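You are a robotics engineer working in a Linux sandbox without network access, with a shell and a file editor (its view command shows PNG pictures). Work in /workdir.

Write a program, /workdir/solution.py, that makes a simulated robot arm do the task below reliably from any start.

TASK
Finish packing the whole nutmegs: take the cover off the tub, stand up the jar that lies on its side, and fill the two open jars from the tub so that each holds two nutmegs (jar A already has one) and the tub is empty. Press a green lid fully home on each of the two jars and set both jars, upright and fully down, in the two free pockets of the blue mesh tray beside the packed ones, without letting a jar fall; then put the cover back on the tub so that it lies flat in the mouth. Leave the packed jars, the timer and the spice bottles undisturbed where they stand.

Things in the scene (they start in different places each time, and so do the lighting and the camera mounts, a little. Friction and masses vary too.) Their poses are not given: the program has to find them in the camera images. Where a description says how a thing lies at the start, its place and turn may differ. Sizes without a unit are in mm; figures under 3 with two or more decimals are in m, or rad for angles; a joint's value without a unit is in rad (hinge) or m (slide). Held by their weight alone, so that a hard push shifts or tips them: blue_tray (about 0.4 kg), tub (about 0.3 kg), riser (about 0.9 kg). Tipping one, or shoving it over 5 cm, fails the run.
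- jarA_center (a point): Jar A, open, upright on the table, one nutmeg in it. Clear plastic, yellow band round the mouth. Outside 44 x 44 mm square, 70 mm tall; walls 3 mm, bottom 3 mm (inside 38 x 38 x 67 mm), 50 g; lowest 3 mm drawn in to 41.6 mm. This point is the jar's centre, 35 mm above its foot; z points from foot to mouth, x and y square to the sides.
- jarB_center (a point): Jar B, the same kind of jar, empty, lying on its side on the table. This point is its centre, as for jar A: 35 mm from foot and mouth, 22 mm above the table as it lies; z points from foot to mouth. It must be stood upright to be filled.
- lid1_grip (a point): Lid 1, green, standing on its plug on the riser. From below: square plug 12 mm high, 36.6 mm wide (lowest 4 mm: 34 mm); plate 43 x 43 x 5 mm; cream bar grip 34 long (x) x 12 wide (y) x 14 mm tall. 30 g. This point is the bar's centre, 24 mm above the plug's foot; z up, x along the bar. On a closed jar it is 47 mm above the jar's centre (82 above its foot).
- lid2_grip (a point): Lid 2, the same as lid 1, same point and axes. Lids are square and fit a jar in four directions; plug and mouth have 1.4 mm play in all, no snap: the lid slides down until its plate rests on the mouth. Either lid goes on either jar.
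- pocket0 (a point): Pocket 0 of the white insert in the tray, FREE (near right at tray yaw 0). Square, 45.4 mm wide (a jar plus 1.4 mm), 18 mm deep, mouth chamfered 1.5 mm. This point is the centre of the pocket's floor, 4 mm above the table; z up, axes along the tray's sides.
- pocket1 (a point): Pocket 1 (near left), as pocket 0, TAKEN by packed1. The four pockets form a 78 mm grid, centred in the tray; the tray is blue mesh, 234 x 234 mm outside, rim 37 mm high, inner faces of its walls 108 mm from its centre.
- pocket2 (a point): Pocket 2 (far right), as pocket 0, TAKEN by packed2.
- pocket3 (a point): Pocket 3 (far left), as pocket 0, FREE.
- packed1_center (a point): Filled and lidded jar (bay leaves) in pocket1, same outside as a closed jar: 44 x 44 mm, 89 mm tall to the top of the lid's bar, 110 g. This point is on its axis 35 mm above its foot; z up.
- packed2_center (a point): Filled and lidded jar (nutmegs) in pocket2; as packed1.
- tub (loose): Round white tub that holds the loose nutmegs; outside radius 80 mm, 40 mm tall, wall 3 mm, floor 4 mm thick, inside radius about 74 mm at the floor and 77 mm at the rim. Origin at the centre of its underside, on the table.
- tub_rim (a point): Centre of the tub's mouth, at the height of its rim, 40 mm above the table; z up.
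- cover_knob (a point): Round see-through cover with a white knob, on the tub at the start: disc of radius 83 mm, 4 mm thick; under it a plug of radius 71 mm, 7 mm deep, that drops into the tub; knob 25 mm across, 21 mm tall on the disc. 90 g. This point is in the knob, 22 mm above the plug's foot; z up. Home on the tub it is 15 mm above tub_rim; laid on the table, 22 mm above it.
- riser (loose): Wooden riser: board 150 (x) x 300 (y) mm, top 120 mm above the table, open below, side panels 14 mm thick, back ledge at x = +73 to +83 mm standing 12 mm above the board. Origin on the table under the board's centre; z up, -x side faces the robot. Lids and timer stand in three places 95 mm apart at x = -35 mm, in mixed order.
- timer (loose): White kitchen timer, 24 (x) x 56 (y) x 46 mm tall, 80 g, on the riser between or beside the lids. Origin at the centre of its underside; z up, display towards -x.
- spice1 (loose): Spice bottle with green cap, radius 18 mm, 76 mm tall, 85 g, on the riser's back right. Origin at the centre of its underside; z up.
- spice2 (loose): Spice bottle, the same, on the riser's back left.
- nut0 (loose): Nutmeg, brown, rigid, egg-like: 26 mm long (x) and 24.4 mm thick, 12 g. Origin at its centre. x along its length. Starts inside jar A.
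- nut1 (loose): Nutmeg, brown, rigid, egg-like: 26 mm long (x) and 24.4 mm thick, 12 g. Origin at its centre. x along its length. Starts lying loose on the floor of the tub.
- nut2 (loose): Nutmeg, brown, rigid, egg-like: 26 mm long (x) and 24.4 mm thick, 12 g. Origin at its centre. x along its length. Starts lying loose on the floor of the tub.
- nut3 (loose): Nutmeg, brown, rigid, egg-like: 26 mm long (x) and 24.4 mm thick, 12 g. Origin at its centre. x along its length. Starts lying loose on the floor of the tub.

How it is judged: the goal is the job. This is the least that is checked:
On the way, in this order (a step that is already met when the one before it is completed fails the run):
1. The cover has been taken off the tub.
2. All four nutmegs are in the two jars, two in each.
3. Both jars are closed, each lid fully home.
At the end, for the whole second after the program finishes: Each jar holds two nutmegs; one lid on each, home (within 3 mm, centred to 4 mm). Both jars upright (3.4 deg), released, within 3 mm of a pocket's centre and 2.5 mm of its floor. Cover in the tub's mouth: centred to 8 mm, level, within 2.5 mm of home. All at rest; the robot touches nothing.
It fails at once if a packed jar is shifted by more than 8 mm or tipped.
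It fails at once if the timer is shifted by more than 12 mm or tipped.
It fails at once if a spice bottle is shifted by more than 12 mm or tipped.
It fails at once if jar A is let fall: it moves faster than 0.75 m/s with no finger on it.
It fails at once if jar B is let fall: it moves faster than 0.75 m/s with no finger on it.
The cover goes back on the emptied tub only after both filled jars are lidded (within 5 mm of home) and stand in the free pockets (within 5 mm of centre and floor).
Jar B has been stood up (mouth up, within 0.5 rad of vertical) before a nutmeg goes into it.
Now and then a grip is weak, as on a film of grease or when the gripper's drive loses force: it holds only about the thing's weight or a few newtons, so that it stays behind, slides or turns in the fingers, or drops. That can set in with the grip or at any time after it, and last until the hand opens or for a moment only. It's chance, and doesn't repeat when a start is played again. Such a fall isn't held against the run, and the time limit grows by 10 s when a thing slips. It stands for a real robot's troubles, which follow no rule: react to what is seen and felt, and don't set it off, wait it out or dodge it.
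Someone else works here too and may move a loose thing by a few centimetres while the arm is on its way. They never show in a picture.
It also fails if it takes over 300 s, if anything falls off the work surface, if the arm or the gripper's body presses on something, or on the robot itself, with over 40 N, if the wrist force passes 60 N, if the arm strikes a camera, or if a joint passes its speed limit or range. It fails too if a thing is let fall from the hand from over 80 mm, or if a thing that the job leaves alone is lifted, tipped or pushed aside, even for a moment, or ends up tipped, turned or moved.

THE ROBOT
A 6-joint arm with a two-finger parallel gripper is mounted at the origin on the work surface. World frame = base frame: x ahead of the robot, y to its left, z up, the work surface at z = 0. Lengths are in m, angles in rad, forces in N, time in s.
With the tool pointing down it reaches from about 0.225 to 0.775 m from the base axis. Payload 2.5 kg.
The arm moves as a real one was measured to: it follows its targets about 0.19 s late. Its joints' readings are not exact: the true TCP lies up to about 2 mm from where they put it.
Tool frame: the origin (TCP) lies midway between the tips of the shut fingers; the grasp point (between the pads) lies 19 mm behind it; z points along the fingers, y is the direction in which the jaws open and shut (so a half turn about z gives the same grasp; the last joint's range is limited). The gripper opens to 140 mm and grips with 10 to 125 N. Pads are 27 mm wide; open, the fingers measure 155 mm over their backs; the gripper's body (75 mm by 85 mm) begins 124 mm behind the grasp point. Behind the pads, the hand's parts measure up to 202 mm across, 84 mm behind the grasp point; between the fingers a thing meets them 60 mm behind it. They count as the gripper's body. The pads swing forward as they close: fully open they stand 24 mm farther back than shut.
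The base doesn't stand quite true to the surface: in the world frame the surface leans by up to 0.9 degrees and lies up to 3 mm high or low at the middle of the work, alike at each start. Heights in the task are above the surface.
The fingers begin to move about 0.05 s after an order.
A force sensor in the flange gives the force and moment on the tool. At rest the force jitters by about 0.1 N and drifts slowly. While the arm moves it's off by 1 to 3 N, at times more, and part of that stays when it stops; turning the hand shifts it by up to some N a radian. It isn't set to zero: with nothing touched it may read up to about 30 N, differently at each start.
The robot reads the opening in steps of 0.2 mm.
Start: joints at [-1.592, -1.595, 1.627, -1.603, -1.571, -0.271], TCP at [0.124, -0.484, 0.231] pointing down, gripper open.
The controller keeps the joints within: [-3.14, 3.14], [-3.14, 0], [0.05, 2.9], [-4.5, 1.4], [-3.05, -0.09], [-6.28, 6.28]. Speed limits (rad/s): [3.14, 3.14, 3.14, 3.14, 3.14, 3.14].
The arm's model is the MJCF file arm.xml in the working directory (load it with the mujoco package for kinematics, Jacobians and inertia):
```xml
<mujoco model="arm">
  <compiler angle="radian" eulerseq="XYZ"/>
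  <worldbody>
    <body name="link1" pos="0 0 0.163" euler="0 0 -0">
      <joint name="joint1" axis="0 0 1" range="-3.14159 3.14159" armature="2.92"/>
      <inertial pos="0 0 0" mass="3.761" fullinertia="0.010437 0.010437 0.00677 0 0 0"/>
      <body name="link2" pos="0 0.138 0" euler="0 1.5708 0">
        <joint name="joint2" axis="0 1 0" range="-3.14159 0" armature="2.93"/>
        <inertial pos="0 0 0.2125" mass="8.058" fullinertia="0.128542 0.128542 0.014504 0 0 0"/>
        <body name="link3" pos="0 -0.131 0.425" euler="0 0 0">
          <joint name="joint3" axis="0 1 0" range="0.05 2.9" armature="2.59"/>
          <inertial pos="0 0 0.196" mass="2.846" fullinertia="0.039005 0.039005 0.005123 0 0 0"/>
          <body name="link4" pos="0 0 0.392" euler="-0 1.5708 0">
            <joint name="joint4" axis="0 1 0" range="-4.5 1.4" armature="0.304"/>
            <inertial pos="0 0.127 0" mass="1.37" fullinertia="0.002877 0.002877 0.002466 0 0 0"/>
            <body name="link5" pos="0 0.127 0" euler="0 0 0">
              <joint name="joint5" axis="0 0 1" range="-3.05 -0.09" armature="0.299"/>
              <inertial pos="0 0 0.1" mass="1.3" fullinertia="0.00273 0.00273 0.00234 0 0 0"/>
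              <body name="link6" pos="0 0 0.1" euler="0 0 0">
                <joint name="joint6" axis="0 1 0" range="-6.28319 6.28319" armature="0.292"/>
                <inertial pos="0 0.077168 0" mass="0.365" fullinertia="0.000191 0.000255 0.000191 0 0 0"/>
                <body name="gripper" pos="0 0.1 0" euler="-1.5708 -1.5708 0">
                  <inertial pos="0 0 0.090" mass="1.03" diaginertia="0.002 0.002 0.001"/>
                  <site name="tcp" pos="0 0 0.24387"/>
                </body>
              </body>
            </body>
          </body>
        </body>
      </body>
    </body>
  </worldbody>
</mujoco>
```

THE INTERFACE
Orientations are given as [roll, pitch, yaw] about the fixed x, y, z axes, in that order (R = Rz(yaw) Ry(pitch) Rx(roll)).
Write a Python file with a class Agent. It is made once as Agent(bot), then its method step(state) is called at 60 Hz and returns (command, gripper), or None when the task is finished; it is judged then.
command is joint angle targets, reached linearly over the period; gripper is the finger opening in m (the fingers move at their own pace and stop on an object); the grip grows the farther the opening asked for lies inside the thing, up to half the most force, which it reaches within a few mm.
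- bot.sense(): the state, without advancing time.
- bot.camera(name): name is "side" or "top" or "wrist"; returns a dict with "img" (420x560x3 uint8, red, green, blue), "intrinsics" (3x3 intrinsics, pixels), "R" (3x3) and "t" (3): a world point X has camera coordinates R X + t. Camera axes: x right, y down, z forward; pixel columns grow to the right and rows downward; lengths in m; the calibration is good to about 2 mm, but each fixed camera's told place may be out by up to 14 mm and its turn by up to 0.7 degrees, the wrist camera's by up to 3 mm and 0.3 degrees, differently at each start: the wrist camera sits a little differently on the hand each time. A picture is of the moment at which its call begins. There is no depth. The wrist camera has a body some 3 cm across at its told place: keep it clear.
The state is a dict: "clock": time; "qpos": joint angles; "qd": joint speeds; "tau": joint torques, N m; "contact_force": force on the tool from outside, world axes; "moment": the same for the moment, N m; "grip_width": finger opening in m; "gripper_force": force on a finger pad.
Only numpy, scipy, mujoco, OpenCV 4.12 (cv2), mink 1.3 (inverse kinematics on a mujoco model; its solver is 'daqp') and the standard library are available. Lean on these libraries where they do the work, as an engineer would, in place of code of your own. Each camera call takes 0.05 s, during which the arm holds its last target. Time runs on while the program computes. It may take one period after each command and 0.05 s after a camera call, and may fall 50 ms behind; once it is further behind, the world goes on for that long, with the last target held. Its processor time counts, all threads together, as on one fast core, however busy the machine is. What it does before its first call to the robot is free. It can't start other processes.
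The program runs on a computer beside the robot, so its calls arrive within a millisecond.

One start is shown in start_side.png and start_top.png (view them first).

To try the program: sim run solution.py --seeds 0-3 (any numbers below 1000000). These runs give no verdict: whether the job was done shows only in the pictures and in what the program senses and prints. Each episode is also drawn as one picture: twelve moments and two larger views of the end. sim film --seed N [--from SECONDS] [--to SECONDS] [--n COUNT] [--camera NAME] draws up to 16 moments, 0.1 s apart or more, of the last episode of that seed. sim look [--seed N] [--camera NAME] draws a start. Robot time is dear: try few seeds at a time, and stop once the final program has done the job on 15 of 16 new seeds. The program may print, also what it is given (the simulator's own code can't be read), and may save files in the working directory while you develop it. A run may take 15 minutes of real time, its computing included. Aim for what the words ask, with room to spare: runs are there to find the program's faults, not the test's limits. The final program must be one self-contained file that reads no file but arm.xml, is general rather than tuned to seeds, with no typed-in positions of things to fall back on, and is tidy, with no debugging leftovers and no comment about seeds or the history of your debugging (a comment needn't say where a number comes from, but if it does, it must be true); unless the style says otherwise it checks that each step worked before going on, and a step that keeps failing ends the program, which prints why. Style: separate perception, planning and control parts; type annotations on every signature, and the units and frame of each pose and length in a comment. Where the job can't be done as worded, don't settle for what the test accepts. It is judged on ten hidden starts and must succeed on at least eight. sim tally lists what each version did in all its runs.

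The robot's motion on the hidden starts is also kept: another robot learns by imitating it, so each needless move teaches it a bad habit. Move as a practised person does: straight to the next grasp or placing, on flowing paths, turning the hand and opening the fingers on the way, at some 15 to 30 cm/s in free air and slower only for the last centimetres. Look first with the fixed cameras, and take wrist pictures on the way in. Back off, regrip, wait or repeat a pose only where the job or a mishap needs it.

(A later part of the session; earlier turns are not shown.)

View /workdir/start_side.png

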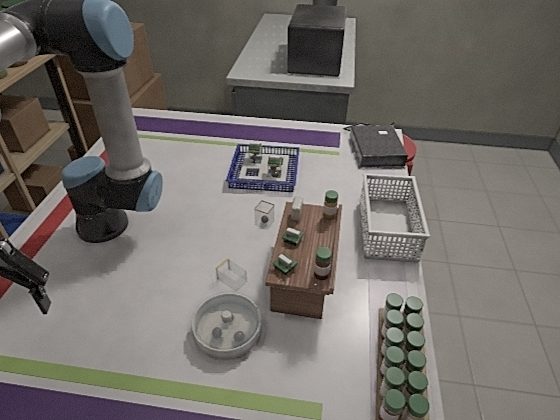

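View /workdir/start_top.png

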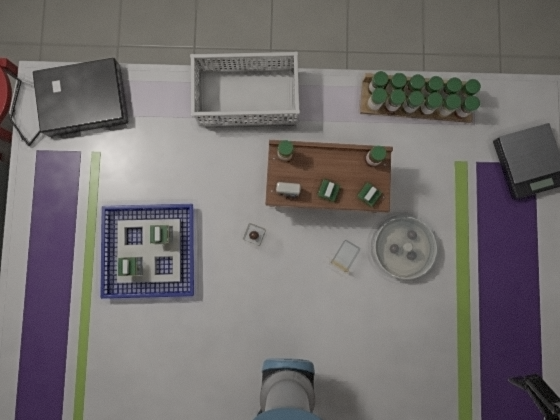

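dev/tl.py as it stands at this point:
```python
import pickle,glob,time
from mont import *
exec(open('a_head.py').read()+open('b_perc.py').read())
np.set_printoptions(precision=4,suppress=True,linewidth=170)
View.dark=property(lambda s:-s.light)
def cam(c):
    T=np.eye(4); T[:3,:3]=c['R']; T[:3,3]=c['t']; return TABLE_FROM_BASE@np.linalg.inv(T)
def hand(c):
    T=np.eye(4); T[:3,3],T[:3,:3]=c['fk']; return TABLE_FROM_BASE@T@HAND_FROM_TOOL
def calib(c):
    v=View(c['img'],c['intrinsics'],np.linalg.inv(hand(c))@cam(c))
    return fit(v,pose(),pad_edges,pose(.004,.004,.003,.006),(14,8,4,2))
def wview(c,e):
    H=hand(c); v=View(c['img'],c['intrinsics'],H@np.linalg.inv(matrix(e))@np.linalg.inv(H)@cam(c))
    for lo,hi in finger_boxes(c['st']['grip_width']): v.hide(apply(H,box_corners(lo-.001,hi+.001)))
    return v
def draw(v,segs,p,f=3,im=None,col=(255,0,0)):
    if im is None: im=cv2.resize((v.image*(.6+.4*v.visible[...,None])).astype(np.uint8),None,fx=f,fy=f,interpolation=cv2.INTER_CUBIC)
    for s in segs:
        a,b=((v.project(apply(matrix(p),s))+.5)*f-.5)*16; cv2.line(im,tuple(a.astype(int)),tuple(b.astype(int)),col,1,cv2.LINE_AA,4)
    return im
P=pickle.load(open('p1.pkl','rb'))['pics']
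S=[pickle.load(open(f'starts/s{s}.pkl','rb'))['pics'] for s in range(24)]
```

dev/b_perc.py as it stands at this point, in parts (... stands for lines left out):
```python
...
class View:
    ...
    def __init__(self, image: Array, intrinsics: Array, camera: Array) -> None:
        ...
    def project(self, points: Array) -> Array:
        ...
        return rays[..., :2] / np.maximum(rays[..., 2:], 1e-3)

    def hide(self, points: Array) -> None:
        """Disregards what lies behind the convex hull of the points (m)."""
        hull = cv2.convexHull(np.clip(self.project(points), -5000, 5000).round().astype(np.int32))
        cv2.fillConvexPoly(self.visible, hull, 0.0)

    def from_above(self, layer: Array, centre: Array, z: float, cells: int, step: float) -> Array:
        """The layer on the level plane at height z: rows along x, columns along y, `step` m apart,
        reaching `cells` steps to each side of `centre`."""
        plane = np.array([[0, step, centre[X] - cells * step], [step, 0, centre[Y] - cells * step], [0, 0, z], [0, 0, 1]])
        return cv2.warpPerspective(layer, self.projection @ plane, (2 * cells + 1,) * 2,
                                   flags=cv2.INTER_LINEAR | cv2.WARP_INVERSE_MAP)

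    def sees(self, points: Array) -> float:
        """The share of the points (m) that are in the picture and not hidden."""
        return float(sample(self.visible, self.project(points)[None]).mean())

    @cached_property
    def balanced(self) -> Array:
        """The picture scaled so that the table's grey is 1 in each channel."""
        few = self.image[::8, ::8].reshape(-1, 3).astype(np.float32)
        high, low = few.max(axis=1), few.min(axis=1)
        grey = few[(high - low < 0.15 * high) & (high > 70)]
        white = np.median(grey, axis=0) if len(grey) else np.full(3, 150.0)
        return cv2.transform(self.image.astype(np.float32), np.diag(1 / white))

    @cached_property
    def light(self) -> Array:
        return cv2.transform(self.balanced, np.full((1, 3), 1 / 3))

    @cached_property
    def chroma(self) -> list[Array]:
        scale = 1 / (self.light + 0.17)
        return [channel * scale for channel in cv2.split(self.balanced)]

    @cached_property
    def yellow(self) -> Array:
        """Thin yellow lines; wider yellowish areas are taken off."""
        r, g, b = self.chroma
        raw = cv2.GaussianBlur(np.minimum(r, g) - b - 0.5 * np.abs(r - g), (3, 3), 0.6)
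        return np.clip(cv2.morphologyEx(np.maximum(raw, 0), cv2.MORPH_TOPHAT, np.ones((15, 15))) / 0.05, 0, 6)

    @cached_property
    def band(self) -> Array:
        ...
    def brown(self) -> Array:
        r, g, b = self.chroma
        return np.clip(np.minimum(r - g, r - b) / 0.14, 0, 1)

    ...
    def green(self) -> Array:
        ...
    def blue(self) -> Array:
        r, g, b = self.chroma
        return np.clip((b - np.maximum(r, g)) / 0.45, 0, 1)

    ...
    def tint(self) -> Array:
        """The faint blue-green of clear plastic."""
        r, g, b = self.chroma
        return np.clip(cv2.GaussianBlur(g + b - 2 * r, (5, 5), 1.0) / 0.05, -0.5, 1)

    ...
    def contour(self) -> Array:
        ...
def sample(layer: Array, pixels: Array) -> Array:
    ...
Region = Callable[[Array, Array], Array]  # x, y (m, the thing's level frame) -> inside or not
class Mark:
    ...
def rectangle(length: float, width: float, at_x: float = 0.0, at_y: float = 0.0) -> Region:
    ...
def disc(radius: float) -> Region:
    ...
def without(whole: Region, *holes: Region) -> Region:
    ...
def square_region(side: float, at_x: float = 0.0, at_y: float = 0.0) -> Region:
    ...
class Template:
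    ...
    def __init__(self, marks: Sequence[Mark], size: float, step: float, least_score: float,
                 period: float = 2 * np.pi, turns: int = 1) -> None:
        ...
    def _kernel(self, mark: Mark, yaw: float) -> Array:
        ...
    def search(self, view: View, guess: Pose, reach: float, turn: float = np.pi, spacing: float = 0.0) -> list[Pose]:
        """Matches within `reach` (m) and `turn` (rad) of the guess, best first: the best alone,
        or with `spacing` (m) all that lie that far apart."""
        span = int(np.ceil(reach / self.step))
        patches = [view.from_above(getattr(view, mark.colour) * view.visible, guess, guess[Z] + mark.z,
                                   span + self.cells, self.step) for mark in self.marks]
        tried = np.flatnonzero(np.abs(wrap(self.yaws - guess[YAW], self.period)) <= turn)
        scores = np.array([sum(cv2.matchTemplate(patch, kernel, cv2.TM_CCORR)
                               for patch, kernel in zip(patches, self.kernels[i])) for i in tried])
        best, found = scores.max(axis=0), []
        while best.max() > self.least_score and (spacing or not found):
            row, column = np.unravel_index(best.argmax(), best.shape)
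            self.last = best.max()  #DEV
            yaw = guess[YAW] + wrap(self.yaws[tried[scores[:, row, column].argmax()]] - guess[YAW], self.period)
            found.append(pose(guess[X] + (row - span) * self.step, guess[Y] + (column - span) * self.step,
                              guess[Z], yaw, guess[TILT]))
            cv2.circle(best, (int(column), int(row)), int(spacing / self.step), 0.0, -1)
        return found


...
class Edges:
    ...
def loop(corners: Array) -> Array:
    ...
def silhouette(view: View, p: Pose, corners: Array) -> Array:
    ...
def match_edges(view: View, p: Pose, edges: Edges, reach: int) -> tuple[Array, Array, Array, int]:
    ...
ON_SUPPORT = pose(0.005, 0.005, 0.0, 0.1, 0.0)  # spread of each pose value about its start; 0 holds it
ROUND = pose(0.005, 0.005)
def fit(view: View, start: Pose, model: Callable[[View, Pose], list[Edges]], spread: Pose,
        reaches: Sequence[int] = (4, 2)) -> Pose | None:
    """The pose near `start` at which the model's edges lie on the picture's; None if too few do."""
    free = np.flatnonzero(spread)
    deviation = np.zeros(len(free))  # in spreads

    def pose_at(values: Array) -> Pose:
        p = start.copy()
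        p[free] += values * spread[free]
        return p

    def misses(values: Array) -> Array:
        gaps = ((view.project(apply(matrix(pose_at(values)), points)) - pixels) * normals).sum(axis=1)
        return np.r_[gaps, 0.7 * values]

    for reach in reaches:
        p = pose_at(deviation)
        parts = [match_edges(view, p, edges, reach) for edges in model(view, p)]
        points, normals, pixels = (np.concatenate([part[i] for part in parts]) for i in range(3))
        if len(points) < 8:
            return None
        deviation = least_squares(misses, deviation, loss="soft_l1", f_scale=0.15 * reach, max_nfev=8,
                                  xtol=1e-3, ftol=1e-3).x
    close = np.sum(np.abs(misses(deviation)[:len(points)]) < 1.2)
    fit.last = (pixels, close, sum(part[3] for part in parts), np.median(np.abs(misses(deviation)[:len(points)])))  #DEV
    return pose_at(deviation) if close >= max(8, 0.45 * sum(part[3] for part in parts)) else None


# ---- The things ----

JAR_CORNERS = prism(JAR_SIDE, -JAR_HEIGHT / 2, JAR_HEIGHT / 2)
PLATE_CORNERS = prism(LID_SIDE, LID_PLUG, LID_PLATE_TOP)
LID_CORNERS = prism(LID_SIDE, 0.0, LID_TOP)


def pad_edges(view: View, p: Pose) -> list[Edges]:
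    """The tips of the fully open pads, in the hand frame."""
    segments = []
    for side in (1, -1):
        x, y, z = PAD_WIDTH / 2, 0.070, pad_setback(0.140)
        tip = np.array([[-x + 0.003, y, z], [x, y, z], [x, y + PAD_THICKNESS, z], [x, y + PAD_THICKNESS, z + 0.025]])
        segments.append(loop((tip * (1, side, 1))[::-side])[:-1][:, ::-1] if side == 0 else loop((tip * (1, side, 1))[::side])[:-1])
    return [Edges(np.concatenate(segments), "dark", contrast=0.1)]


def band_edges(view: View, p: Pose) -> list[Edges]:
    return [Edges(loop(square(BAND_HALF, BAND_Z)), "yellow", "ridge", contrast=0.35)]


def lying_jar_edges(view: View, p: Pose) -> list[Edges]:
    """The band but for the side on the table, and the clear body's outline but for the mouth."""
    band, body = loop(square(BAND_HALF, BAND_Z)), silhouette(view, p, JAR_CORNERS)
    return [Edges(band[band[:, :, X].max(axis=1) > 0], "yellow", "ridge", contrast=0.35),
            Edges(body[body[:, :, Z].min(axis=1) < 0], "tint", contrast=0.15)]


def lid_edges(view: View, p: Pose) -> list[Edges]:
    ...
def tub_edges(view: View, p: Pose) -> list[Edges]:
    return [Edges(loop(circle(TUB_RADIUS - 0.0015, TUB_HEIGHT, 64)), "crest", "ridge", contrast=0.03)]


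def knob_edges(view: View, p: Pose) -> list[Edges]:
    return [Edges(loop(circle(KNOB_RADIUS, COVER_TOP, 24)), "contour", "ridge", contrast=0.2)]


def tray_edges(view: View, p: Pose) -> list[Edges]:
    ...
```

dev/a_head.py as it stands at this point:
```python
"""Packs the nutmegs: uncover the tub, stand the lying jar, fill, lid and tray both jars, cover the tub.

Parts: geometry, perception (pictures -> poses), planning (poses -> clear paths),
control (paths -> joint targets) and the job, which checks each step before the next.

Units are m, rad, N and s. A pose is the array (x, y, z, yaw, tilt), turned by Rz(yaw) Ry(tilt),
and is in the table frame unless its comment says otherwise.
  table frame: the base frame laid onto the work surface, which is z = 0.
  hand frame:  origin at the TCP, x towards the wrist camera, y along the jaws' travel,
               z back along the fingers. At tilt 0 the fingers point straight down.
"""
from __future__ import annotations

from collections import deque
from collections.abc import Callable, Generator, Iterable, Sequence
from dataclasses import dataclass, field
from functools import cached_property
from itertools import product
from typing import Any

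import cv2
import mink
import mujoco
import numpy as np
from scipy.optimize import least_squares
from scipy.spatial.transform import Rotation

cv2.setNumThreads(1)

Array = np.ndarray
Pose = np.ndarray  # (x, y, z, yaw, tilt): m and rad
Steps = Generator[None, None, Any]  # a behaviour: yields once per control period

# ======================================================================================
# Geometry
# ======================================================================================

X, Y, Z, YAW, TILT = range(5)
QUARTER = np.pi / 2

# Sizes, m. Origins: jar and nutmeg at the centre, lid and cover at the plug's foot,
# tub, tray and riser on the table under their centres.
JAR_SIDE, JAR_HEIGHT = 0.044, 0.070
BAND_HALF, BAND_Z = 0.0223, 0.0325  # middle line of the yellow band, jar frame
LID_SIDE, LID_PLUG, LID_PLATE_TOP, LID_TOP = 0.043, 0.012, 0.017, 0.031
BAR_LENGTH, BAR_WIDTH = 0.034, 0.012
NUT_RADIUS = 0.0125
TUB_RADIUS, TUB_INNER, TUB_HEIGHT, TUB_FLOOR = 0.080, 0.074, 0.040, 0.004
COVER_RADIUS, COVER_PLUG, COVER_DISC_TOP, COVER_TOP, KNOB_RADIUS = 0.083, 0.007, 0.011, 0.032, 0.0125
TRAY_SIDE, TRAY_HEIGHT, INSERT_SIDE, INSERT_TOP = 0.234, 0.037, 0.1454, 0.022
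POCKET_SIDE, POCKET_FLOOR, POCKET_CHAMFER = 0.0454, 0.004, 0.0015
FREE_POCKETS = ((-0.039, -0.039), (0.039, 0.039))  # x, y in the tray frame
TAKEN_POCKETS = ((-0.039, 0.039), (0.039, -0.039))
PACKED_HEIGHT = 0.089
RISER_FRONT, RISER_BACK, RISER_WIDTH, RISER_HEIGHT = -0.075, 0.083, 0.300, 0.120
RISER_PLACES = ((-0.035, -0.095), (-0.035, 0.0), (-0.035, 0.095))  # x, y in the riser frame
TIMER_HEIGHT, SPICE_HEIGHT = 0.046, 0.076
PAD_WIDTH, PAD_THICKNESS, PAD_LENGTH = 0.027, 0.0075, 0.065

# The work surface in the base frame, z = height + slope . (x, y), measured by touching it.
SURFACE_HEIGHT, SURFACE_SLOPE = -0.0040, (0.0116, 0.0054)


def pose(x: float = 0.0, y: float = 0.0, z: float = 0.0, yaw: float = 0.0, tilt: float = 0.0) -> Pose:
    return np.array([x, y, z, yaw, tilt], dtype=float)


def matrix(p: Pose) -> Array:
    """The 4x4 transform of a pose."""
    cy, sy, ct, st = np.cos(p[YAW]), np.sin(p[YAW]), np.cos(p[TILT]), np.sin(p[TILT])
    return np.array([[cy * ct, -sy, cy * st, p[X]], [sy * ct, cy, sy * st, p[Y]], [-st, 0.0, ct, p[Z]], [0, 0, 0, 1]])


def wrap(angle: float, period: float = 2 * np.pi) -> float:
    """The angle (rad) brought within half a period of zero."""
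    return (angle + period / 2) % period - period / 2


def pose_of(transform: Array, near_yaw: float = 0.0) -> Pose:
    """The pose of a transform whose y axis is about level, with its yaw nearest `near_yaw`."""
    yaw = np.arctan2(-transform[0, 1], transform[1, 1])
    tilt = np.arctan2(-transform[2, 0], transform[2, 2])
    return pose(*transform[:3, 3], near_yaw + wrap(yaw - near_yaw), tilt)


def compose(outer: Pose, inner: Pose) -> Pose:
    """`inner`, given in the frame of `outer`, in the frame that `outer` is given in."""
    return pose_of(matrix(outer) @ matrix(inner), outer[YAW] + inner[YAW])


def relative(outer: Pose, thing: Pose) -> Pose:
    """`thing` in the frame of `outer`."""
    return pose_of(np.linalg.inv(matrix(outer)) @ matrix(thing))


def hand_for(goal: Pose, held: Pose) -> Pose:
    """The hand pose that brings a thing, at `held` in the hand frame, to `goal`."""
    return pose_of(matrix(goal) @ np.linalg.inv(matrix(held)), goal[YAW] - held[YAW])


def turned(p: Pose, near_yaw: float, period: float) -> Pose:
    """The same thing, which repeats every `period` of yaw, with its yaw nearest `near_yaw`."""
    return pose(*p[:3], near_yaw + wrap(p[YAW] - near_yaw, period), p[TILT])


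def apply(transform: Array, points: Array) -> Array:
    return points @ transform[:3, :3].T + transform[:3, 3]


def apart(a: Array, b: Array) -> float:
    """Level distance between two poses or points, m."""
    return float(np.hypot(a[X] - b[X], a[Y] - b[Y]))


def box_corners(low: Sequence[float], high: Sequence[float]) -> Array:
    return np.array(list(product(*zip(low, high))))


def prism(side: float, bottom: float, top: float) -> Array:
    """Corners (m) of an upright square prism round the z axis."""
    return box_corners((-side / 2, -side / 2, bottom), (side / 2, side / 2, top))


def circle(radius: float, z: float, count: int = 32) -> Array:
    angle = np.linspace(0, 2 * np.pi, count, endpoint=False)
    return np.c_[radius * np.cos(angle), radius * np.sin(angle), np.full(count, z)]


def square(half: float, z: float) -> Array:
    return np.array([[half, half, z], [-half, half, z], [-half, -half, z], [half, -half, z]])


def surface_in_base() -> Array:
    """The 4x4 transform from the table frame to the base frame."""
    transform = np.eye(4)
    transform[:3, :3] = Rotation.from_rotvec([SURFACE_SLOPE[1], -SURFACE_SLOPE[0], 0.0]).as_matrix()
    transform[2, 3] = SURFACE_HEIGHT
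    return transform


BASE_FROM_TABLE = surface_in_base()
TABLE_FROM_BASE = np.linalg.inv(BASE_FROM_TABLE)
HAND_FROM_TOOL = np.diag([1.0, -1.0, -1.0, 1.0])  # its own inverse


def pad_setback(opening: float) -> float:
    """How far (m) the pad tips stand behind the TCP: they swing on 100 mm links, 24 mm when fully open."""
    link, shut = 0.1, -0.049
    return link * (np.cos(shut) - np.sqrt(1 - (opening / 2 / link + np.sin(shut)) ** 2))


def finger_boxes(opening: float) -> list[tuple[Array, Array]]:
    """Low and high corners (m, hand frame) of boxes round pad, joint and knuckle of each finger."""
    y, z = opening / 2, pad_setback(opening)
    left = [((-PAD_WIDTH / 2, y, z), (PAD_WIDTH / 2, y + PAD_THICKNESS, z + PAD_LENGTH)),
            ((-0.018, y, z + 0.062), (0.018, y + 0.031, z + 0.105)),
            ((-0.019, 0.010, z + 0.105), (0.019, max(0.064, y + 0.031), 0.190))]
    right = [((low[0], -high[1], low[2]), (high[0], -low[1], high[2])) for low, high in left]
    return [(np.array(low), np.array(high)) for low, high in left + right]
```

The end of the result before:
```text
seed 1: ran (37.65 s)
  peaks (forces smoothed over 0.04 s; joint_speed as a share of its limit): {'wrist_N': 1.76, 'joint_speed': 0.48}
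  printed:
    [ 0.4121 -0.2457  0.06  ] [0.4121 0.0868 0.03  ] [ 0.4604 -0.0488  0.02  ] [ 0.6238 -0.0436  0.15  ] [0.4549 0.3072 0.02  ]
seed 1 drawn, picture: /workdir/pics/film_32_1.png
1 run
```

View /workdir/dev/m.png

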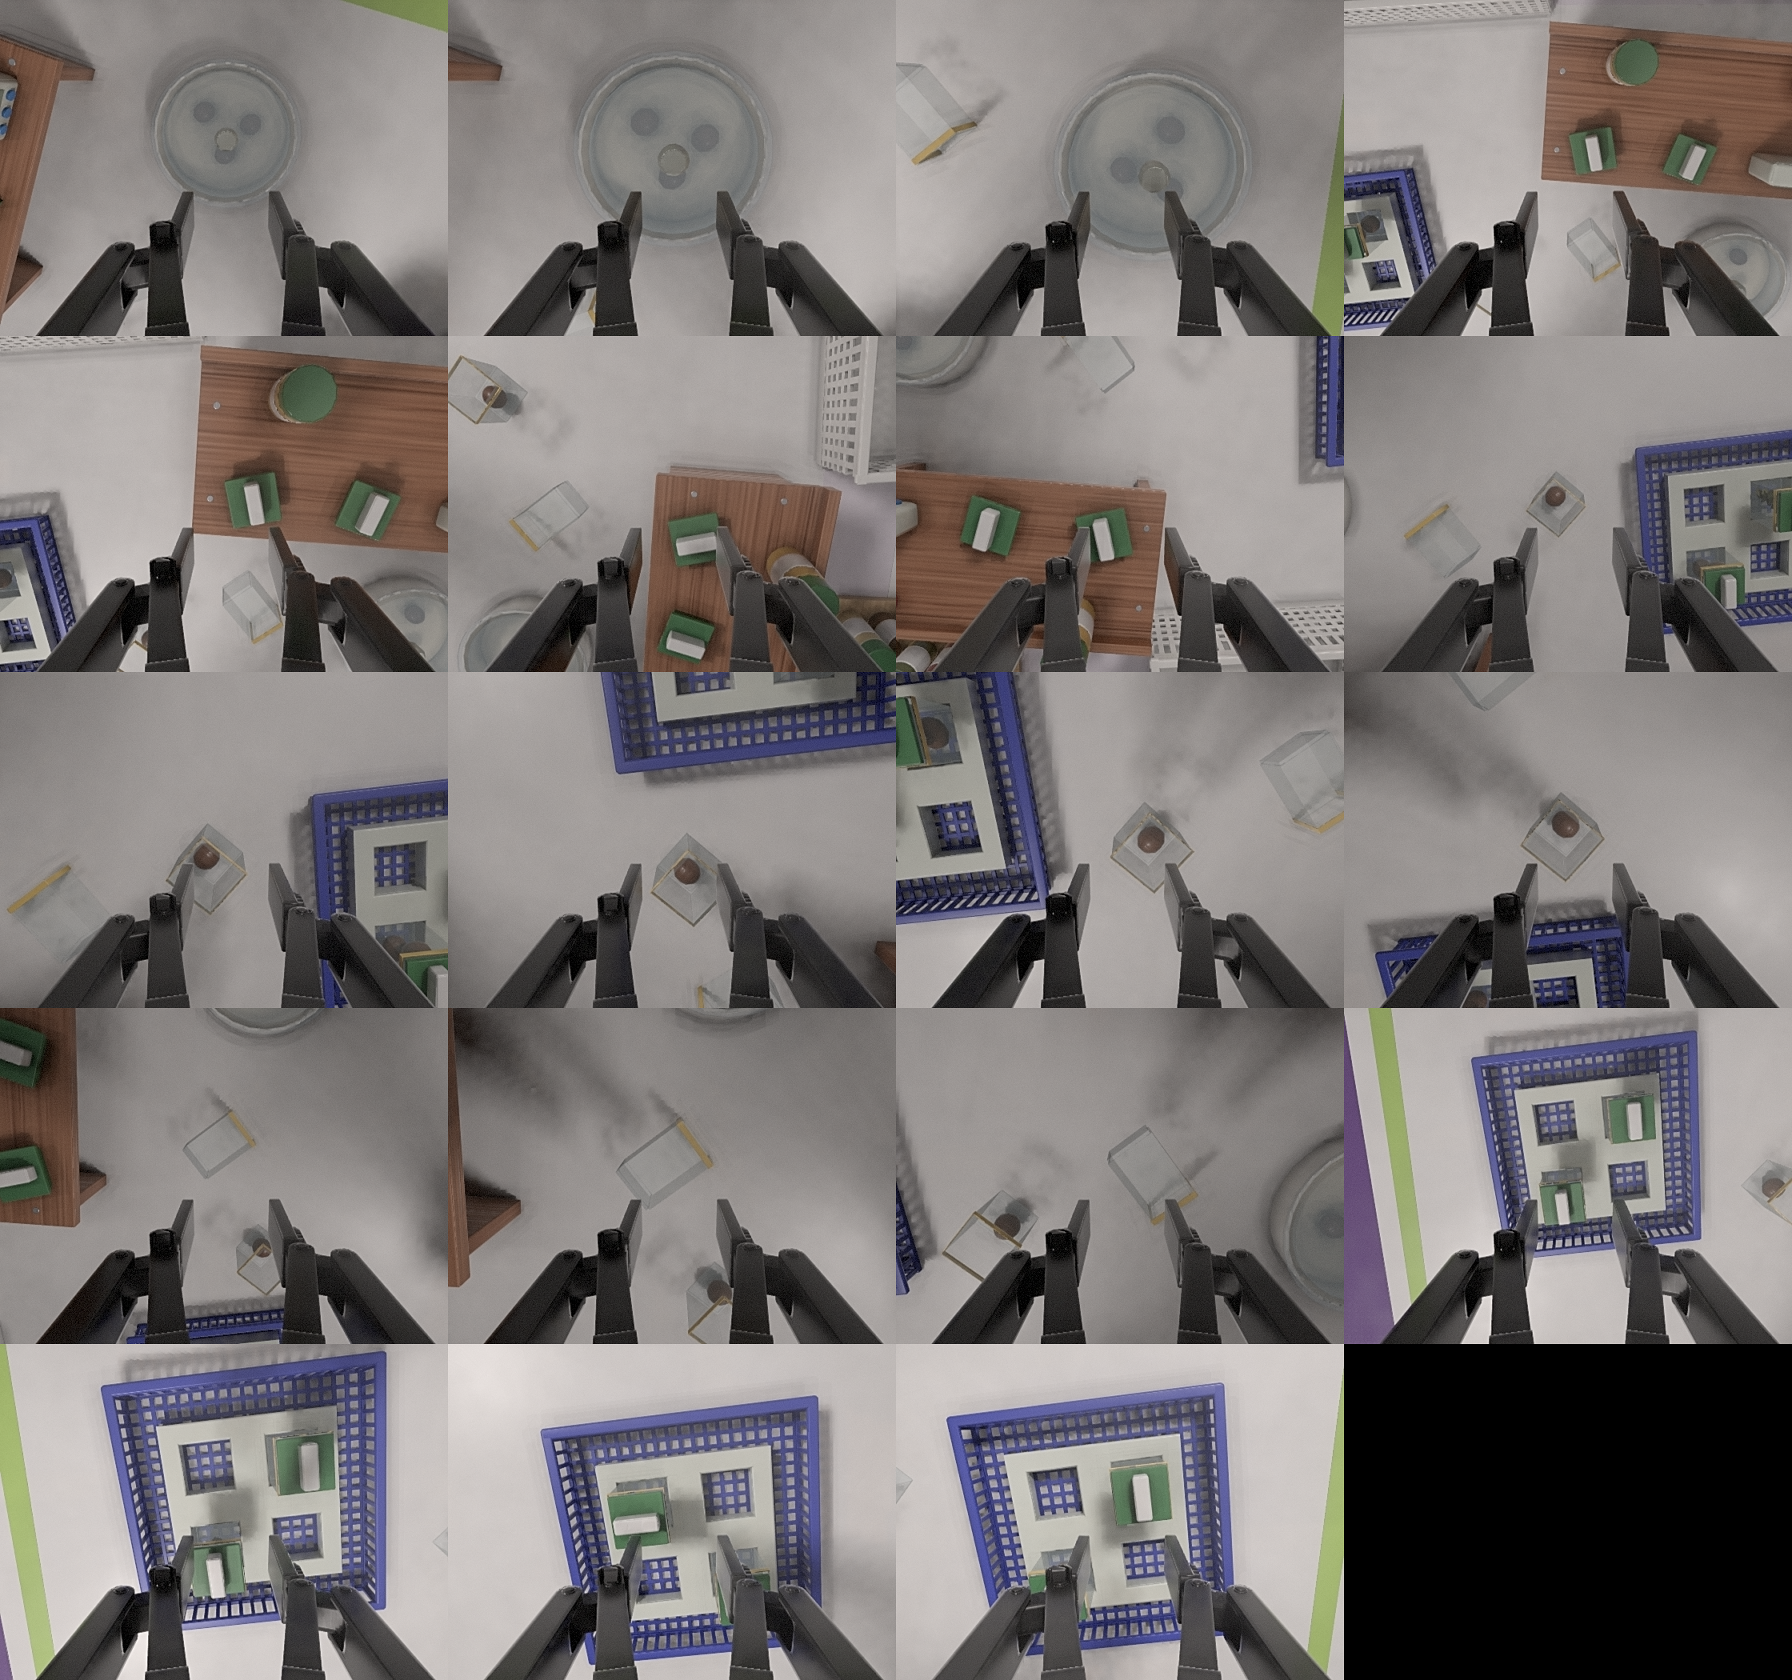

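```bash
cd /workdir/dev; python - <<'E'
import re
s=open('b_perc.py').read()
a=s.index('def pad_edges'); b=s.index('def band_edges')
s=s[:a]+'''def pad_edges(view: View, p: Pose) -> list[Edges]:
    """The tips of the fully open pads, in the hand frame."""
    x, y, z = PAD_WIDTH / 2, MAX_OPENING / 2, pad_setback(MAX_OPENING)
    tip = np.array([[-x + 0.003, y, z], [x, y, z], [x, y + 0.003, z], [x, y + 0.006, z]])
    return [Edges(np.concatenate([loop(tip)[:-1], loop((tip * (1, -1, 1))[::-1])[:-1]]), "dark", contrast=0.1)]


'''+s[b:]
s=s.replace('''    @cached_property
    def chroma''','''    @cached_property
    def dark(self) -> Array:
        return 1 - self.light

    @cached_property
    def crest(self) -> Array:
        """Thin lines that are brighter than both their sides."""
        level = cv2.GaussianBlur(np.log(self.light + 0.1), (3, 3), 0.8)
        return np.minimum(cv2.morphologyEx(level, cv2.MORPH_TOPHAT, np.ones((9, 9))) / 0.1, 1.5)

    @cached_property
    def chroma''')
s=s.replace('"crest", "ridge", contrast=0.03','"crest", "ridge", contrast=0.3')
s+='''

def ring(radius: float, width: float) -> Region:
    return without(disc(radius + width / 2), disc(radius - width / 2))


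def square_ring(side: float, width: float) -> Region:
    return without(square_region(side + width), square_region(side - width))


BAR = rectangle(BAR_LENGTH, BAR_WIDTH)
INSERT = without(square_region(INSERT_SIDE), *(square_region(POCKET_SIDE, *at) for at in FREE_POCKETS))
BOARD_LENGTH, BOARD_MIDDLE = RISER_BACK - RISER_FRONT, (RISER_BACK + RISER_FRONT) / 2


@dataclass(frozen=True)
class Kind:
    """How one kind of thing is found: by its template, then, in wrist pictures, by its edges."""
    template: Template
    edges: Callable[[View, Pose], list[Edges]] | None = None
    spread: Pose = field(default_factory=ON_SUPPORT.copy)

    def find(self, view: View, guess: Pose, reach: float, turn: float = np.pi) -> Pose | None:
        """The thing's pose within `reach` (m) and `turn` (rad) of the guess."""
        found = self.template.search(view, guess, reach, turn)
        if not found or self.edges is None:
            return found[0] if found else None
        return fit(view, found[0], self.edges, self.spread, (5, 3, 2))


TRAY = Kind(Template([Mark("blue", INSERT_TOP, without(square_region(0.2), INSERT), square_region(0.2))],
                     0.142, 0.003, 0.2, np.pi, 60), tray_edges)
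RISER = Kind(Template([Mark("brown", RISER_HEIGHT, rectangle(BOARD_LENGTH, RISER_WIDTH, BOARD_MIDDLE),
                            rectangle(BOARD_LENGTH + 0.03, RISER_WIDTH + 0.03, BOARD_MIDDLE))],
                      0.192, 0.004, 0.4, 2 * np.pi, 144))
LID = Kind(Template([Mark("green", LID_PLATE_TOP, square_region(LID_SIDE), square_region(LID_SIDE + 0.016)),
                     Mark("green", LID_TOP, BAR, square_region(BAR_LENGTH), -0.5)],
                    0.042, 0.0015, 0.4, np.pi, 30), lid_edges)
TUB = Kind(Template([Mark("contour", TUB_HEIGHT, ring(TUB_RADIUS - 0.002, 0.008), disc(TUB_RADIUS + 0.015))],
                    0.096, 0.002, 0.15), tub_edges, ROUND)
COVER = Kind(Template([Mark("contour", COVER_TOP, ring(KNOB_RADIUS, 0.003), disc(KNOB_RADIUS + 0.006)),
                       Mark("tint", COVER_TOP, disc(KNOB_RADIUS), disc(KNOB_RADIUS + 0.010), -0.5)],
                      0.024, 0.001, 0.15), knob_edges, ROUND)
NUT = Kind(Template([Mark("brown", 0.0, disc(NUT_RADIUS), disc(NUT_RADIUS + 0.005))], 0.018, 0.001, 0.25))
STANDING_JAR = Kind(Template([Mark("band", BAND_Z, square_ring(2 * BAND_HALF, 0.003), square_ring(2 * BAND_HALF, 0.012))],
                             0.041, 0.0015, 0.2, QUARTER, 18), band_edges)
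LYING_JAR = Kind(Template([Mark("band", JAR_SIDE / 2, rectangle(0.006, JAR_SIDE, -BAND_Z), rectangle(0.022, 0.06, -BAND_Z)),
                           Mark("tint", JAR_SIDE / 4, rectangle(0.058, JAR_SIDE, 0.006), rectangle(0.076, 0.07, 0.012))],
                          0.062, 0.002, 0.5, 2 * np.pi, 48), lying_jar_edges)
'''
open('b_perc.py','w').write(s)
s=open('a_head.py').read().replace('0.1454','0.160').replace('PAD_WIDTH, PAD_THICKNESS, PAD_LENGTH = 0.027, 0.0075, 0.065','PAD_WIDTH, PAD_THICKNESS, PAD_LENGTH, MAX_OPENING = 0.027, 0.0075, 0.065, 0.140')
open('a_head.py','w').write(s)
E
sed -i '/^View.dark/d' tl.py
cat > t3.py <<'E'
from tl import *
print(np.mean([calib(s[2]) for s in S],0)*1000, np.std([calib(s[2]) for s in S],0)*1000)
Q=pickle.load(open('p4.pkl','rb'))['pics']; e=calib(Q[2]); print(e*1000, calib(S[1][2])*1000)
G=dict(tub=[(TUB,pose(.412,-.246)),(COVER,pose(.412,-.246,.033))],lid=[(LID,pose(.624,-.044,.12))],A=[(STANDING_JAR,pose(.412,.087,.035))],B=[(LYING_JAR,pose(.46,-.049,.022,0,-QUARTER))],tray=[(TRAY,pose(.455,.307))])
G0=[(3,'tub'),(5,'tub')]
ims=[]
for c in Q[3:]:
  for k,g in G[c['tag']]:
    t=time.time(); v=wview(c,e); p=k.find(v,g,.04,.3 if k is TRAY else 4); t=time.time()-t
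    print(c['tag'],pose_of(hand(c))[2:4],None if p is None else p*1000,getattr(k.template,'last',0),fit.last[1:],round(t,3))
    if p is not None:
      im=draw(v,np.concatenate([x.segments for x in k.edges(v,p)]),p,2); 
      u=(v.project(p[:3]+[0,0,.02])*2).astype(int); im=np.pad(im,((200,200),(200,200),(0,0))); ims.append(im[u[1]+20:u[1]+380,u[0]+20:u[0]+380])
mont(ims,'m.png',5)
E
python t3.py
```

View /workdir/dev/m.png

```text
[ 0.3601 -0.2484  1.7937  0.8377  0.    ] [1.1293 1.1206 1.2803 2.5598 0.    ]
[-0.4481  1.7305  1.564   3.1948  0.    ] [-0.4481  1.7305  1.564   3.1948  0.    ]
tub [ 0.2005 -1.2999] [ 423.012  -266.8255    0.        0.        0.    ] 0.28932443 (np.int64(50), 60, np.float64(0.7238910379305066)) 0.016
tub [ 0.2005 -1.2999] [ 423.5551 -268.8237   33.        0.        0.    ] 0.6634214 (np.int64(15), 24, np.float64(1.0939448087128458)) 0.011
tub [ 0.1022 -1.2999] [ 422.7298 -266.6698    0.        0.        0.    ] 0.21412797 (np.int64(48), 70, np.float64(0.6199010683749318)) 0.014
tub [ 0.1022 -1.2999] [ 423.89   -269.0117   33.        0.        0.    ] 0.7144129 (np.int64(21), 24, np.float64(0.732566584996317)) 0.01
tub [ 0.1005 -0.0028] [ 422.3377 -267.0388    0.        0.        0.    ] 0.22823068 (np.int64(49), 63, np.float64(0.42960639951025126)) 0.013
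tub [ 0.1005 -0.0028] [ 425.666  -266.1536   33.        0.        0.    ] 0.6294972 (np.int64(19), 23, np.float64(0.6398893844514378)) 0.011
lid [0.2569 0.0001] None 0.76569736 (np.int64(11), 34, np.float64(1.3549392765420847)) 0.048
lid [ 0.199 -0.   ] None 0.7965462 (np.int64(10), 39, np.float64(1.5295409300288898)) 0.045
lid [0.197  1.5679] [641.9659 -62.8888 120.     189.0737   0.    ] 0.6888847 (np.int64(20), 30, np.float64(0.11720664224732523)) 0.055
lid [0.197  3.1381] [642.065  -62.8714 120.     185.8253   0.    ] 0.69669604 (np.int64(19), 30, np.float64(0.0728653917629062)) 0.052
A [0.1989 3.1401] [ 422.1122   67.5474   35.     -707.9769    0.    ] 0.42590648 (np.int64(31), 32, np.float64(0.11091123802452338)) 0.024
A [0.1004 3.1401] [ 421.9275   67.928    35.     -703.9987    0.    ] 0.5000331 (np.int64(32), 32, np.float64(0.2684247820325719)) 0.021
A [0.0987 1.572 ] [ 422.5778   68.7655   35.     -712.6509    0.    ] 0.5363881 (np.int64(34), 34, np.float64(0.2038154373319616)) 0.024
A [0.0987 0.002 ] [ 422.7061   68.1439   35.     -709.4958    0.    ] 0.47238654 (np.int64(39), 39, np.float64(0.269148518168067)) 0.023
A [ 0.0988 -1.568 ] [ 422.4238   67.7619   35.     -706.7165    0.    ] 0.60277474 (np.int64(46), 46, np.float64(0.18128688098844206)) 0.023
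B [ 0.1989 -1.5703] [  472.7647   -68.5207    22.       634.2625 -1570.7963] 1.3133838 (np.int64(29), 44, np.float64(0.9408811501260947)) 0.069
B [ 0.1006 -1.57  ] None 1.3655643 (np.int64(19), 52, np.float64(1.8846857020976613)) 0.065
B [ 0.0989 -0.002 ] [  472.3552   -69.2586    22.       642.2185 -1570.7963] 0.9581938 (np.int64(28), 53, np.float64(0.931969409971102)) 0.064
tray [0.197  0.0002] [467.6578 284.7016   0.     115.1401   0.    ] 0.36820054 (np.int64(79), 95, np.float64(0.5501853463421599)) 0.022
tray [0.1192 0.    ] [467.5444 284.9364   0.     113.109    0.    ] 0.34410042 (np.int64(73), 92, np.float64(0.47644310767342934)) 0.022
tray [0.1171 1.568 ] [467.1322 284.7477   0.     110.3451   0.    ] 0.33467206 (np.int64(83), 86, np.float64(0.37531509599110036)) 0.024
tray [0.117 3.138] [467.2875 284.6836   0.     112.7399   0.    ] 0.3681314 (np.int64(88), 89, np.float64(0.3892223666506254)) 0.023
```

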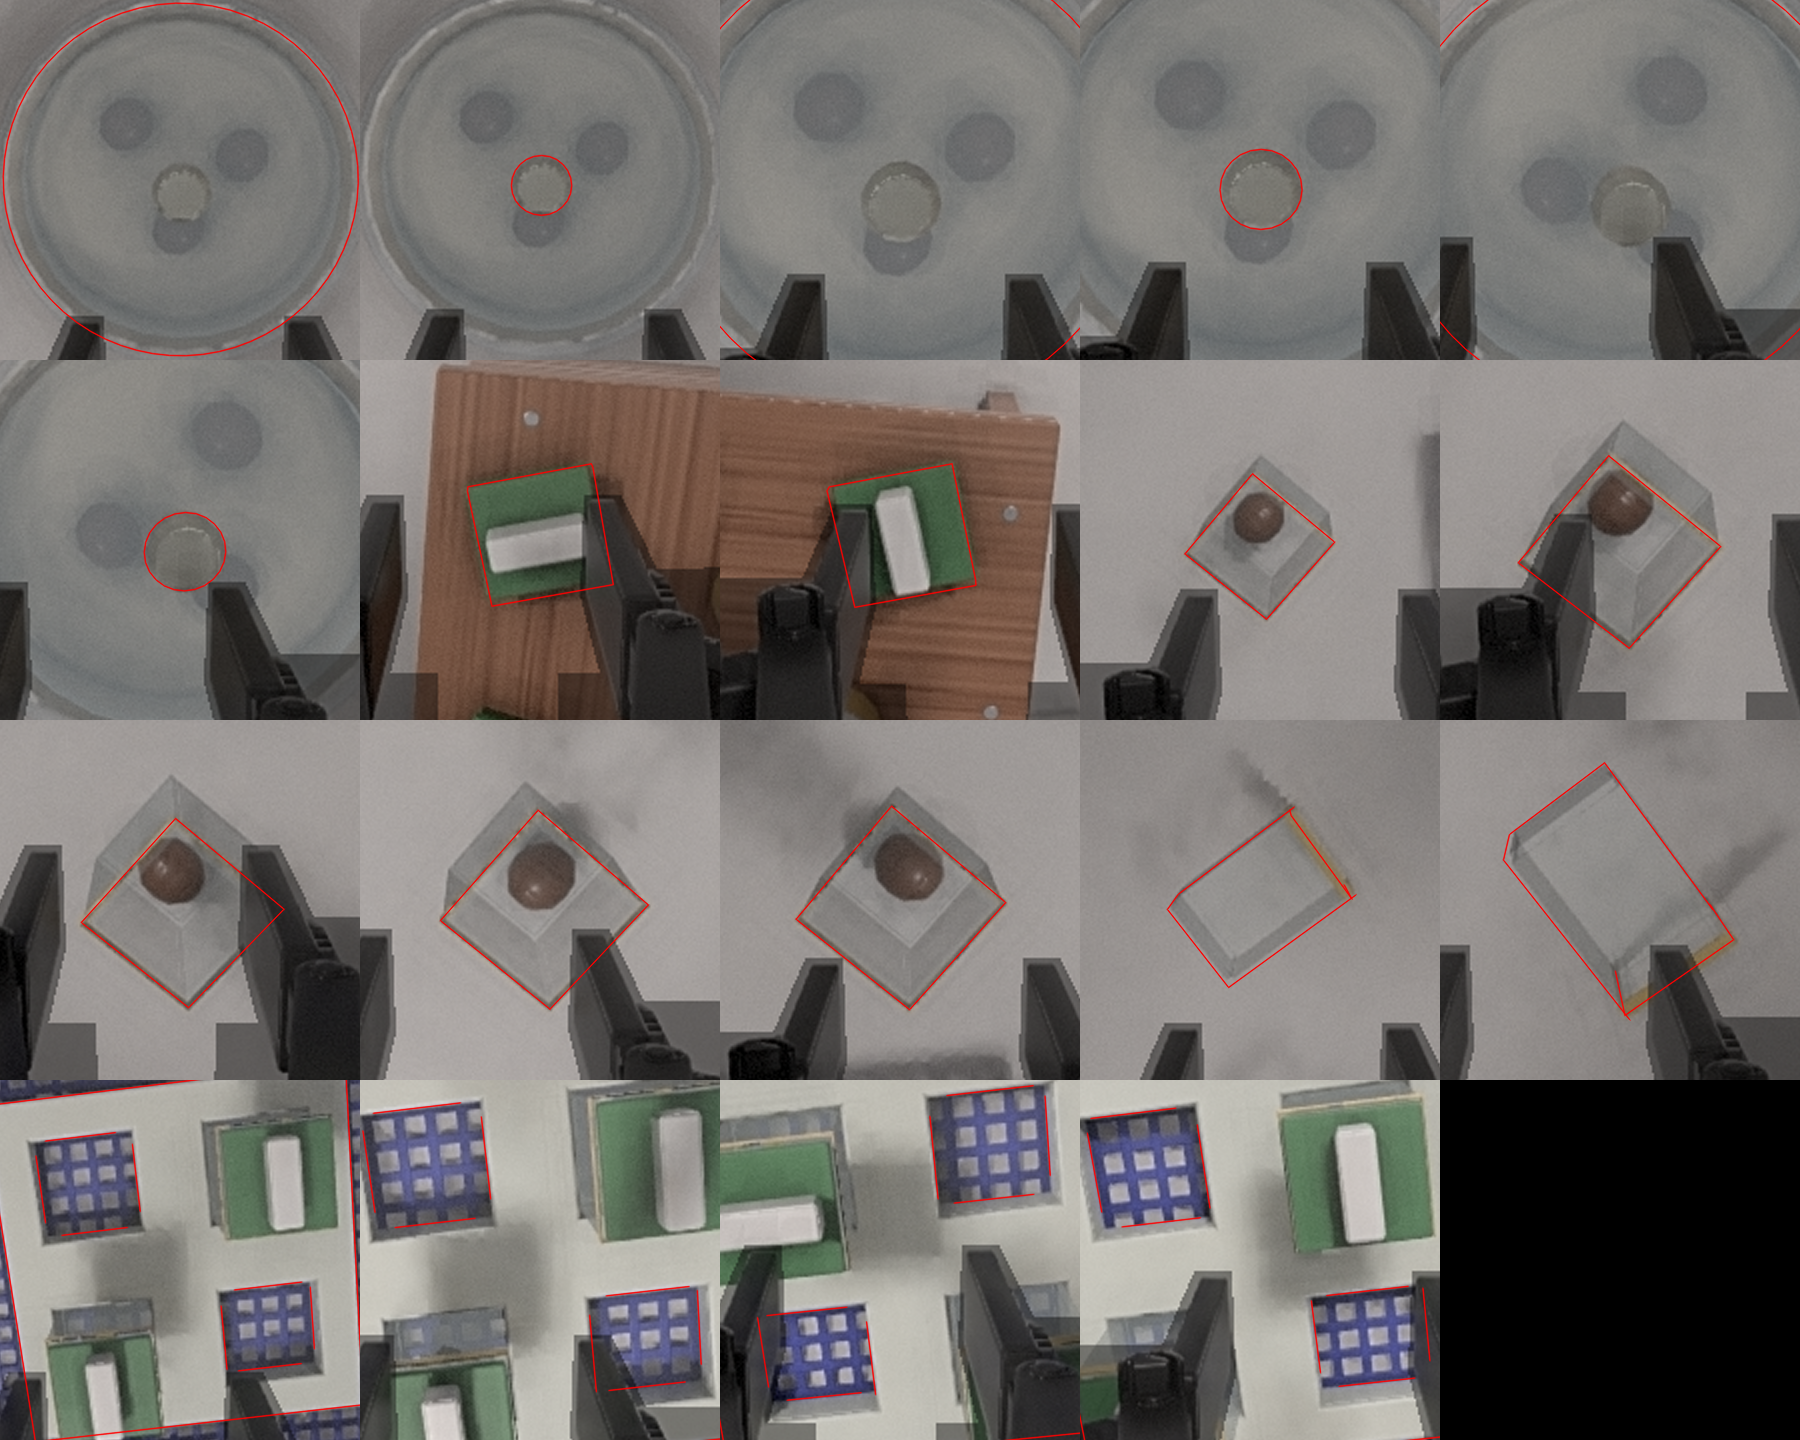

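```bash
cd /workdir/dev; python - <<'E'
s=open('b_perc.py').read()
def R(a,b):
    global s
    assert a in s,a
    s=s.replace(a,b)
R('''    @cached_property
    def band(self) -> Array:
        return np.minimum(self.yellow, 1)

''','')
R('Mark("band"','Mark("yellow"')
R('return np.clip(cv2.morphologyEx(np.maximum(raw, 0), cv2.MORPH_TOPHAT, np.ones((15, 15))) / 0.05, 0, 6)','return cv2.morphologyEx(np.maximum(raw, 0), cv2.MORPH_TOPHAT, np.ones((15, 15))) / 0.05')
R('np.clip(np.minimum(r - g, r - b) / 0.14, 0, 1)','np.minimum(r - g, r - b) / 0.14')
R('''r, g, b = self.chroma
        return np.clip(np.minimum(g - r, g - b) / 0.25, 0, 1)''','''r, g, _ = self.chroma
        return (g - r) / 0.25''')
R('np.clip((b - np.maximum(r, g)) / 0.45, 0, 1)','(b - np.maximum(r, g)) / 0.45')
R('np.clip(cv2.GaussianBlur(g + b - 2 * r, (5, 5), 1.0) / 0.05, -0.5, 1)','np.clip(cv2.GaussianBlur(g + b - 2 * r, (5, 5), 1.0) / 0.05, -0.5, 2)')
R('''    def from_above(self, layer: Array, centre: Array, z: float, cells: int, step: float) -> Array:
        """The layer on''','''    def from_above(self, colour: str, centre: Array, z: float, cells: int, step: float) -> Array:
        """A colour map, held to 0..1, on''')
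R('''        return cv2.warpPerspective(layer,''','''        layer = np.clip(getattr(self, colour), 0, 1) * self.visible
        return cv2.warpPerspective(layer,''')
R('view.from_above(getattr(view, mark.colour) * view.visible, guess,','view.from_above(mark.colour, guess,')
R('circle(KNOB_RADIUS, COVER_TOP, 24)','circle(KNOB_RADIUS, KNOB_WIDEST, 24)')
R('Mark("contour", COVER_TOP','Mark("contour", KNOB_WIDEST');R('Mark("tint", COVER_TOP','Mark("tint", KNOB_WIDEST')
R('JAR_CORNERS = prism','KNOB_WIDEST = 0.026  # m above the plug\'s foot: where the knob shows its outline from above\nJAR_CORNERS = prism')
R('''    deviation = np.zeros(len(free))  # in spreads
''','''    deviation = np.zeros(len(free) + 1)  # in spreads; the last is how far (pixels) blur has grown the outline
''')
R('p[free] += values * spread[free]','p[free] += values[:-1] * spread[free]')
R('return np.r_[gaps, 0.7 * values]','return np.r_[gaps + values[-1], 0.7 * values[:-1], 2 * values[-1]]')
R('fit.last = (pixels,','fit.last = (pixels, deviation[-1].round(2),')
R('0.042, 0.0015, 0.4, np.pi, 30)','0.042, 0.002, 0.3, np.pi, 24)')
R('''    body = ''' if 0 else '''silhouette(view, p, JAR_CORNERS)''','''silhouette(view, p, prism(JAR_SIDE, -JAR_HEIGHT / 2 + 0.002, JAR_HEIGHT / 2))''')
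s+='''

WORK_CENTRE, WORK_REACH = pose(0.42, 0.0), 0.5  # the square, m, that the overhead camera searches


def densest(view: View, colour: str, z: float, size: float, count: int = 1) -> list[Pose]:
    """Where, on the plane at height z (m), patches `size` m wide hold the most of a colour."""
    step = 0.003
    cells, side = int(WORK_REACH / step), int(size / step)
    amount = cv2.blur(view.from_above(colour, WORK_CENTRE, z, cells, step), (side, side))
    spots = []
    for _ in range(count):
        row, column = np.unravel_index(amount.argmax(), amount.shape)
        spots.append(WORK_CENTRE + pose((row - cells) * step, (column - cells) * step))
        cv2.circle(amount, (int(column), int(row)), 2 * side, 0.0, -1)
    return spots
'''
open('b_perc.py','w').write(s)
E
cat >> t3.py <<'E'
for D,g in ((Q,pose(.467,.285,0,.11)),(P,pose(.4535,.336,0,-.11))):
  e=calib(D[2])
  for c in (D[-4:] if D is Q else D[12:14]):
    v=wview(c,e); print(fit(v,g,tray_edges,pose(.005,.005,.01,.1),(4,3,2))*1000,fit.last[1:])
E
python t3.py
```

```text
[ 0.3599 -0.2485  1.7704  0.8314  0.    ] [1.1304 1.1209 1.2654 2.5668 0.    ]
[-0.4476  1.7309  1.5333  3.1847  0.    ] [-0.4476  1.7309  1.5333  3.1847  0.    ]
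tub [ 0.2005 -1.2999] [ 423.011  -267.2078    0.        0.        0.    ] 0.2895253 (np.float64(-0.56), np.int64(54), 60, np.float64(0.40804688834038394)) 0.023
tub [ 0.2005 -1.2999] [ 423.1982 -267.9872   33.        0.        0.    ] 0.70223814 (np.float64(-0.81), np.int64(24), 24, np.float64(0.18108955926435855)) 0.013
tub [ 0.1022 -1.2999] [ 422.9333 -267.1428    0.        0.        0.    ] 0.21440811 (np.float64(-0.79), np.int64(60), 70, np.float64(0.37110979813978284)) 0.014
tub [ 0.1022 -1.2999] [ 423.3373 -267.796    33.        0.        0.    ] 0.7297505 (np.float64(-0.16), np.int64(22), 24, np.float64(0.21821150706483872)) 0.011
tub [ 0.1005 -0.0028] [ 422.8921 -266.9829    0.        0.        0.    ] 0.22837237 (np.float64(-0.82), np.int64(58), 63, np.float64(0.22893673572163487)) 0.014
tub [ 0.1005 -0.0028] [ 423.9573 -266.6433   33.        0.        0.    ] 0.64013845 (np.float64(-0.07), np.int64(19), 23, np.float64(0.4617716653948177)) 0.012
lid [0.2569 0.0001] [640.9863 -62.1698 120.     179.7874   0.    ] 0.77539706 (np.float64(-0.34), np.int64(34), 35, np.float64(0.22974297369349567)) 0.035
lid [ 0.199 -0.   ] [640.8781 -62.0354 120.     175.2656   0.    ] 0.81191933 (np.float64(-0.51), np.int64(39), 40, np.float64(0.2104521299293247)) 0.033
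lid [0.197  1.5679] [640.5863 -61.9276 120.     182.3769   0.    ] 0.7285535 (np.float64(-0.62), np.int64(30), 31, np.float64(0.14923390007397253)) 0.035
lid [0.197  3.1381] [640.5527 -61.9599 120.     186.5835   0.    ] 0.7017424 (np.float64(-0.61), np.int64(27), 31, np.float64(0.0724624254490055)) 0.034
A [0.1989 3.1401] [ 422.1185   67.5565   35.     -707.6452    0.    ] 0.4264831 (np.float64(-0.1), np.int64(31), 32, np.float64(0.06249848804423781)) 0.025
A [0.1004 3.1401] [ 421.9053   68.0908   35.     -705.1384    0.    ] 0.50074965 (np.float64(-0.3), np.int64(32), 32, np.float64(0.1050435043117502)) 0.021
A [0.0987 1.572 ] [ 422.4179   68.6568   35.     -709.6618    0.    ] 0.5359694 (np.float64(-0.34), np.int64(34), 34, np.float64(0.18923241324043627)) 0.025
A [0.0987 0.002 ] [ 422.8364   68.2723   35.     -711.6426    0.    ] 0.4731547 (np.float64(-0.36), np.int64(39), 39, np.float64(0.10145743539980168)) 0.024
A [ 0.0988 -1.568 ] [ 422.4089   67.7644   35.     -706.687     0.    ] 0.60277456 (np.float64(-0.19), np.int64(46), 46, np.float64(0.1241810423691859)) 0.024
B [ 0.1989 -1.5703] [  473.954    -67.9627    22.       628.7335 -1570.7963] 1.2927054 (np.float64(-1.17), np.int64(34), 42, np.float64(0.16935304872066448)) 0.066
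B [ 0.1006 -1.57  ] [  473.8598   -67.8983    22.       641.7178 -1570.7963] 1.3530334 (np.float64(-1.69), np.int64(43), 52, np.float64(0.30953293059422315)) 0.071
B [ 0.0989 -0.002 ] [  473.6352   -68.4361    22.       646.2107 -1570.7963] 0.94648844 (np.float64(-0.66), np.int64(37), 52, np.float64(0.4573650888312707)) 0.067
tray [0.197  0.0002] [467.7028 284.7249   0.     112.6806   0.    ] 0.3682332 (np.float64(-0.59), np.int64(81), 95, np.float64(0.1604250715053144)) 0.022
tray [0.1192 0.    ] [467.4475 284.8829   0.     111.8332   0.    ] 0.3440217 (np.float64(-0.48), np.int64(73), 92, np.float64(0.1682680943059489)) 0.02
tray [0.1171 1.568 ] [467.28   284.632    0.     110.7399   0.    ] 0.33464018 (np.float64(-0.44), np.int64(82), 85, np.float64(0.11386122783889835)) 0.025
tray [0.117 3.138] [467.5206 284.5669   0.     111.6554   0.    ] 0.3681078 (np.float64(-0.48), np.int64(88), 89, np.float64(0.07030852211847557)) 0.022
[467.749  284.7551   0.4581 112.7086   0.    ] (np.float64(-0.53), np.int64(81), 95, np.float64(0.15163295761510817))
[467.4626 284.9042   0.1805 111.7072   0.    ] (np.float64(-0.45), np.int64(73), 92, np.float64(0.17320437781100123))
[467.2748 284.6319   0.0185 110.5733   0.    ] (np.float64(-0.43), np.int64(82), 85, np.float64(0.13222223663740534))
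[467.5527 284.5515  -0.1267 111.5171   0.    ] (np.float64(-0.5), np.int64(88), 89, np.float64(0.07294611925378103))
[ 452.7479  336.2888   -0.2412 -111.0778    0.    ] (np.float64(-0.51), np.int64(85), 86, np.float64(0.10912934124420354))
[ 452.4409  336.1157   -0.3146 -111.852     0.    ] (np.float64(-0.58), np.int64(97), 104, np.float64(0.10923477020393679))
```

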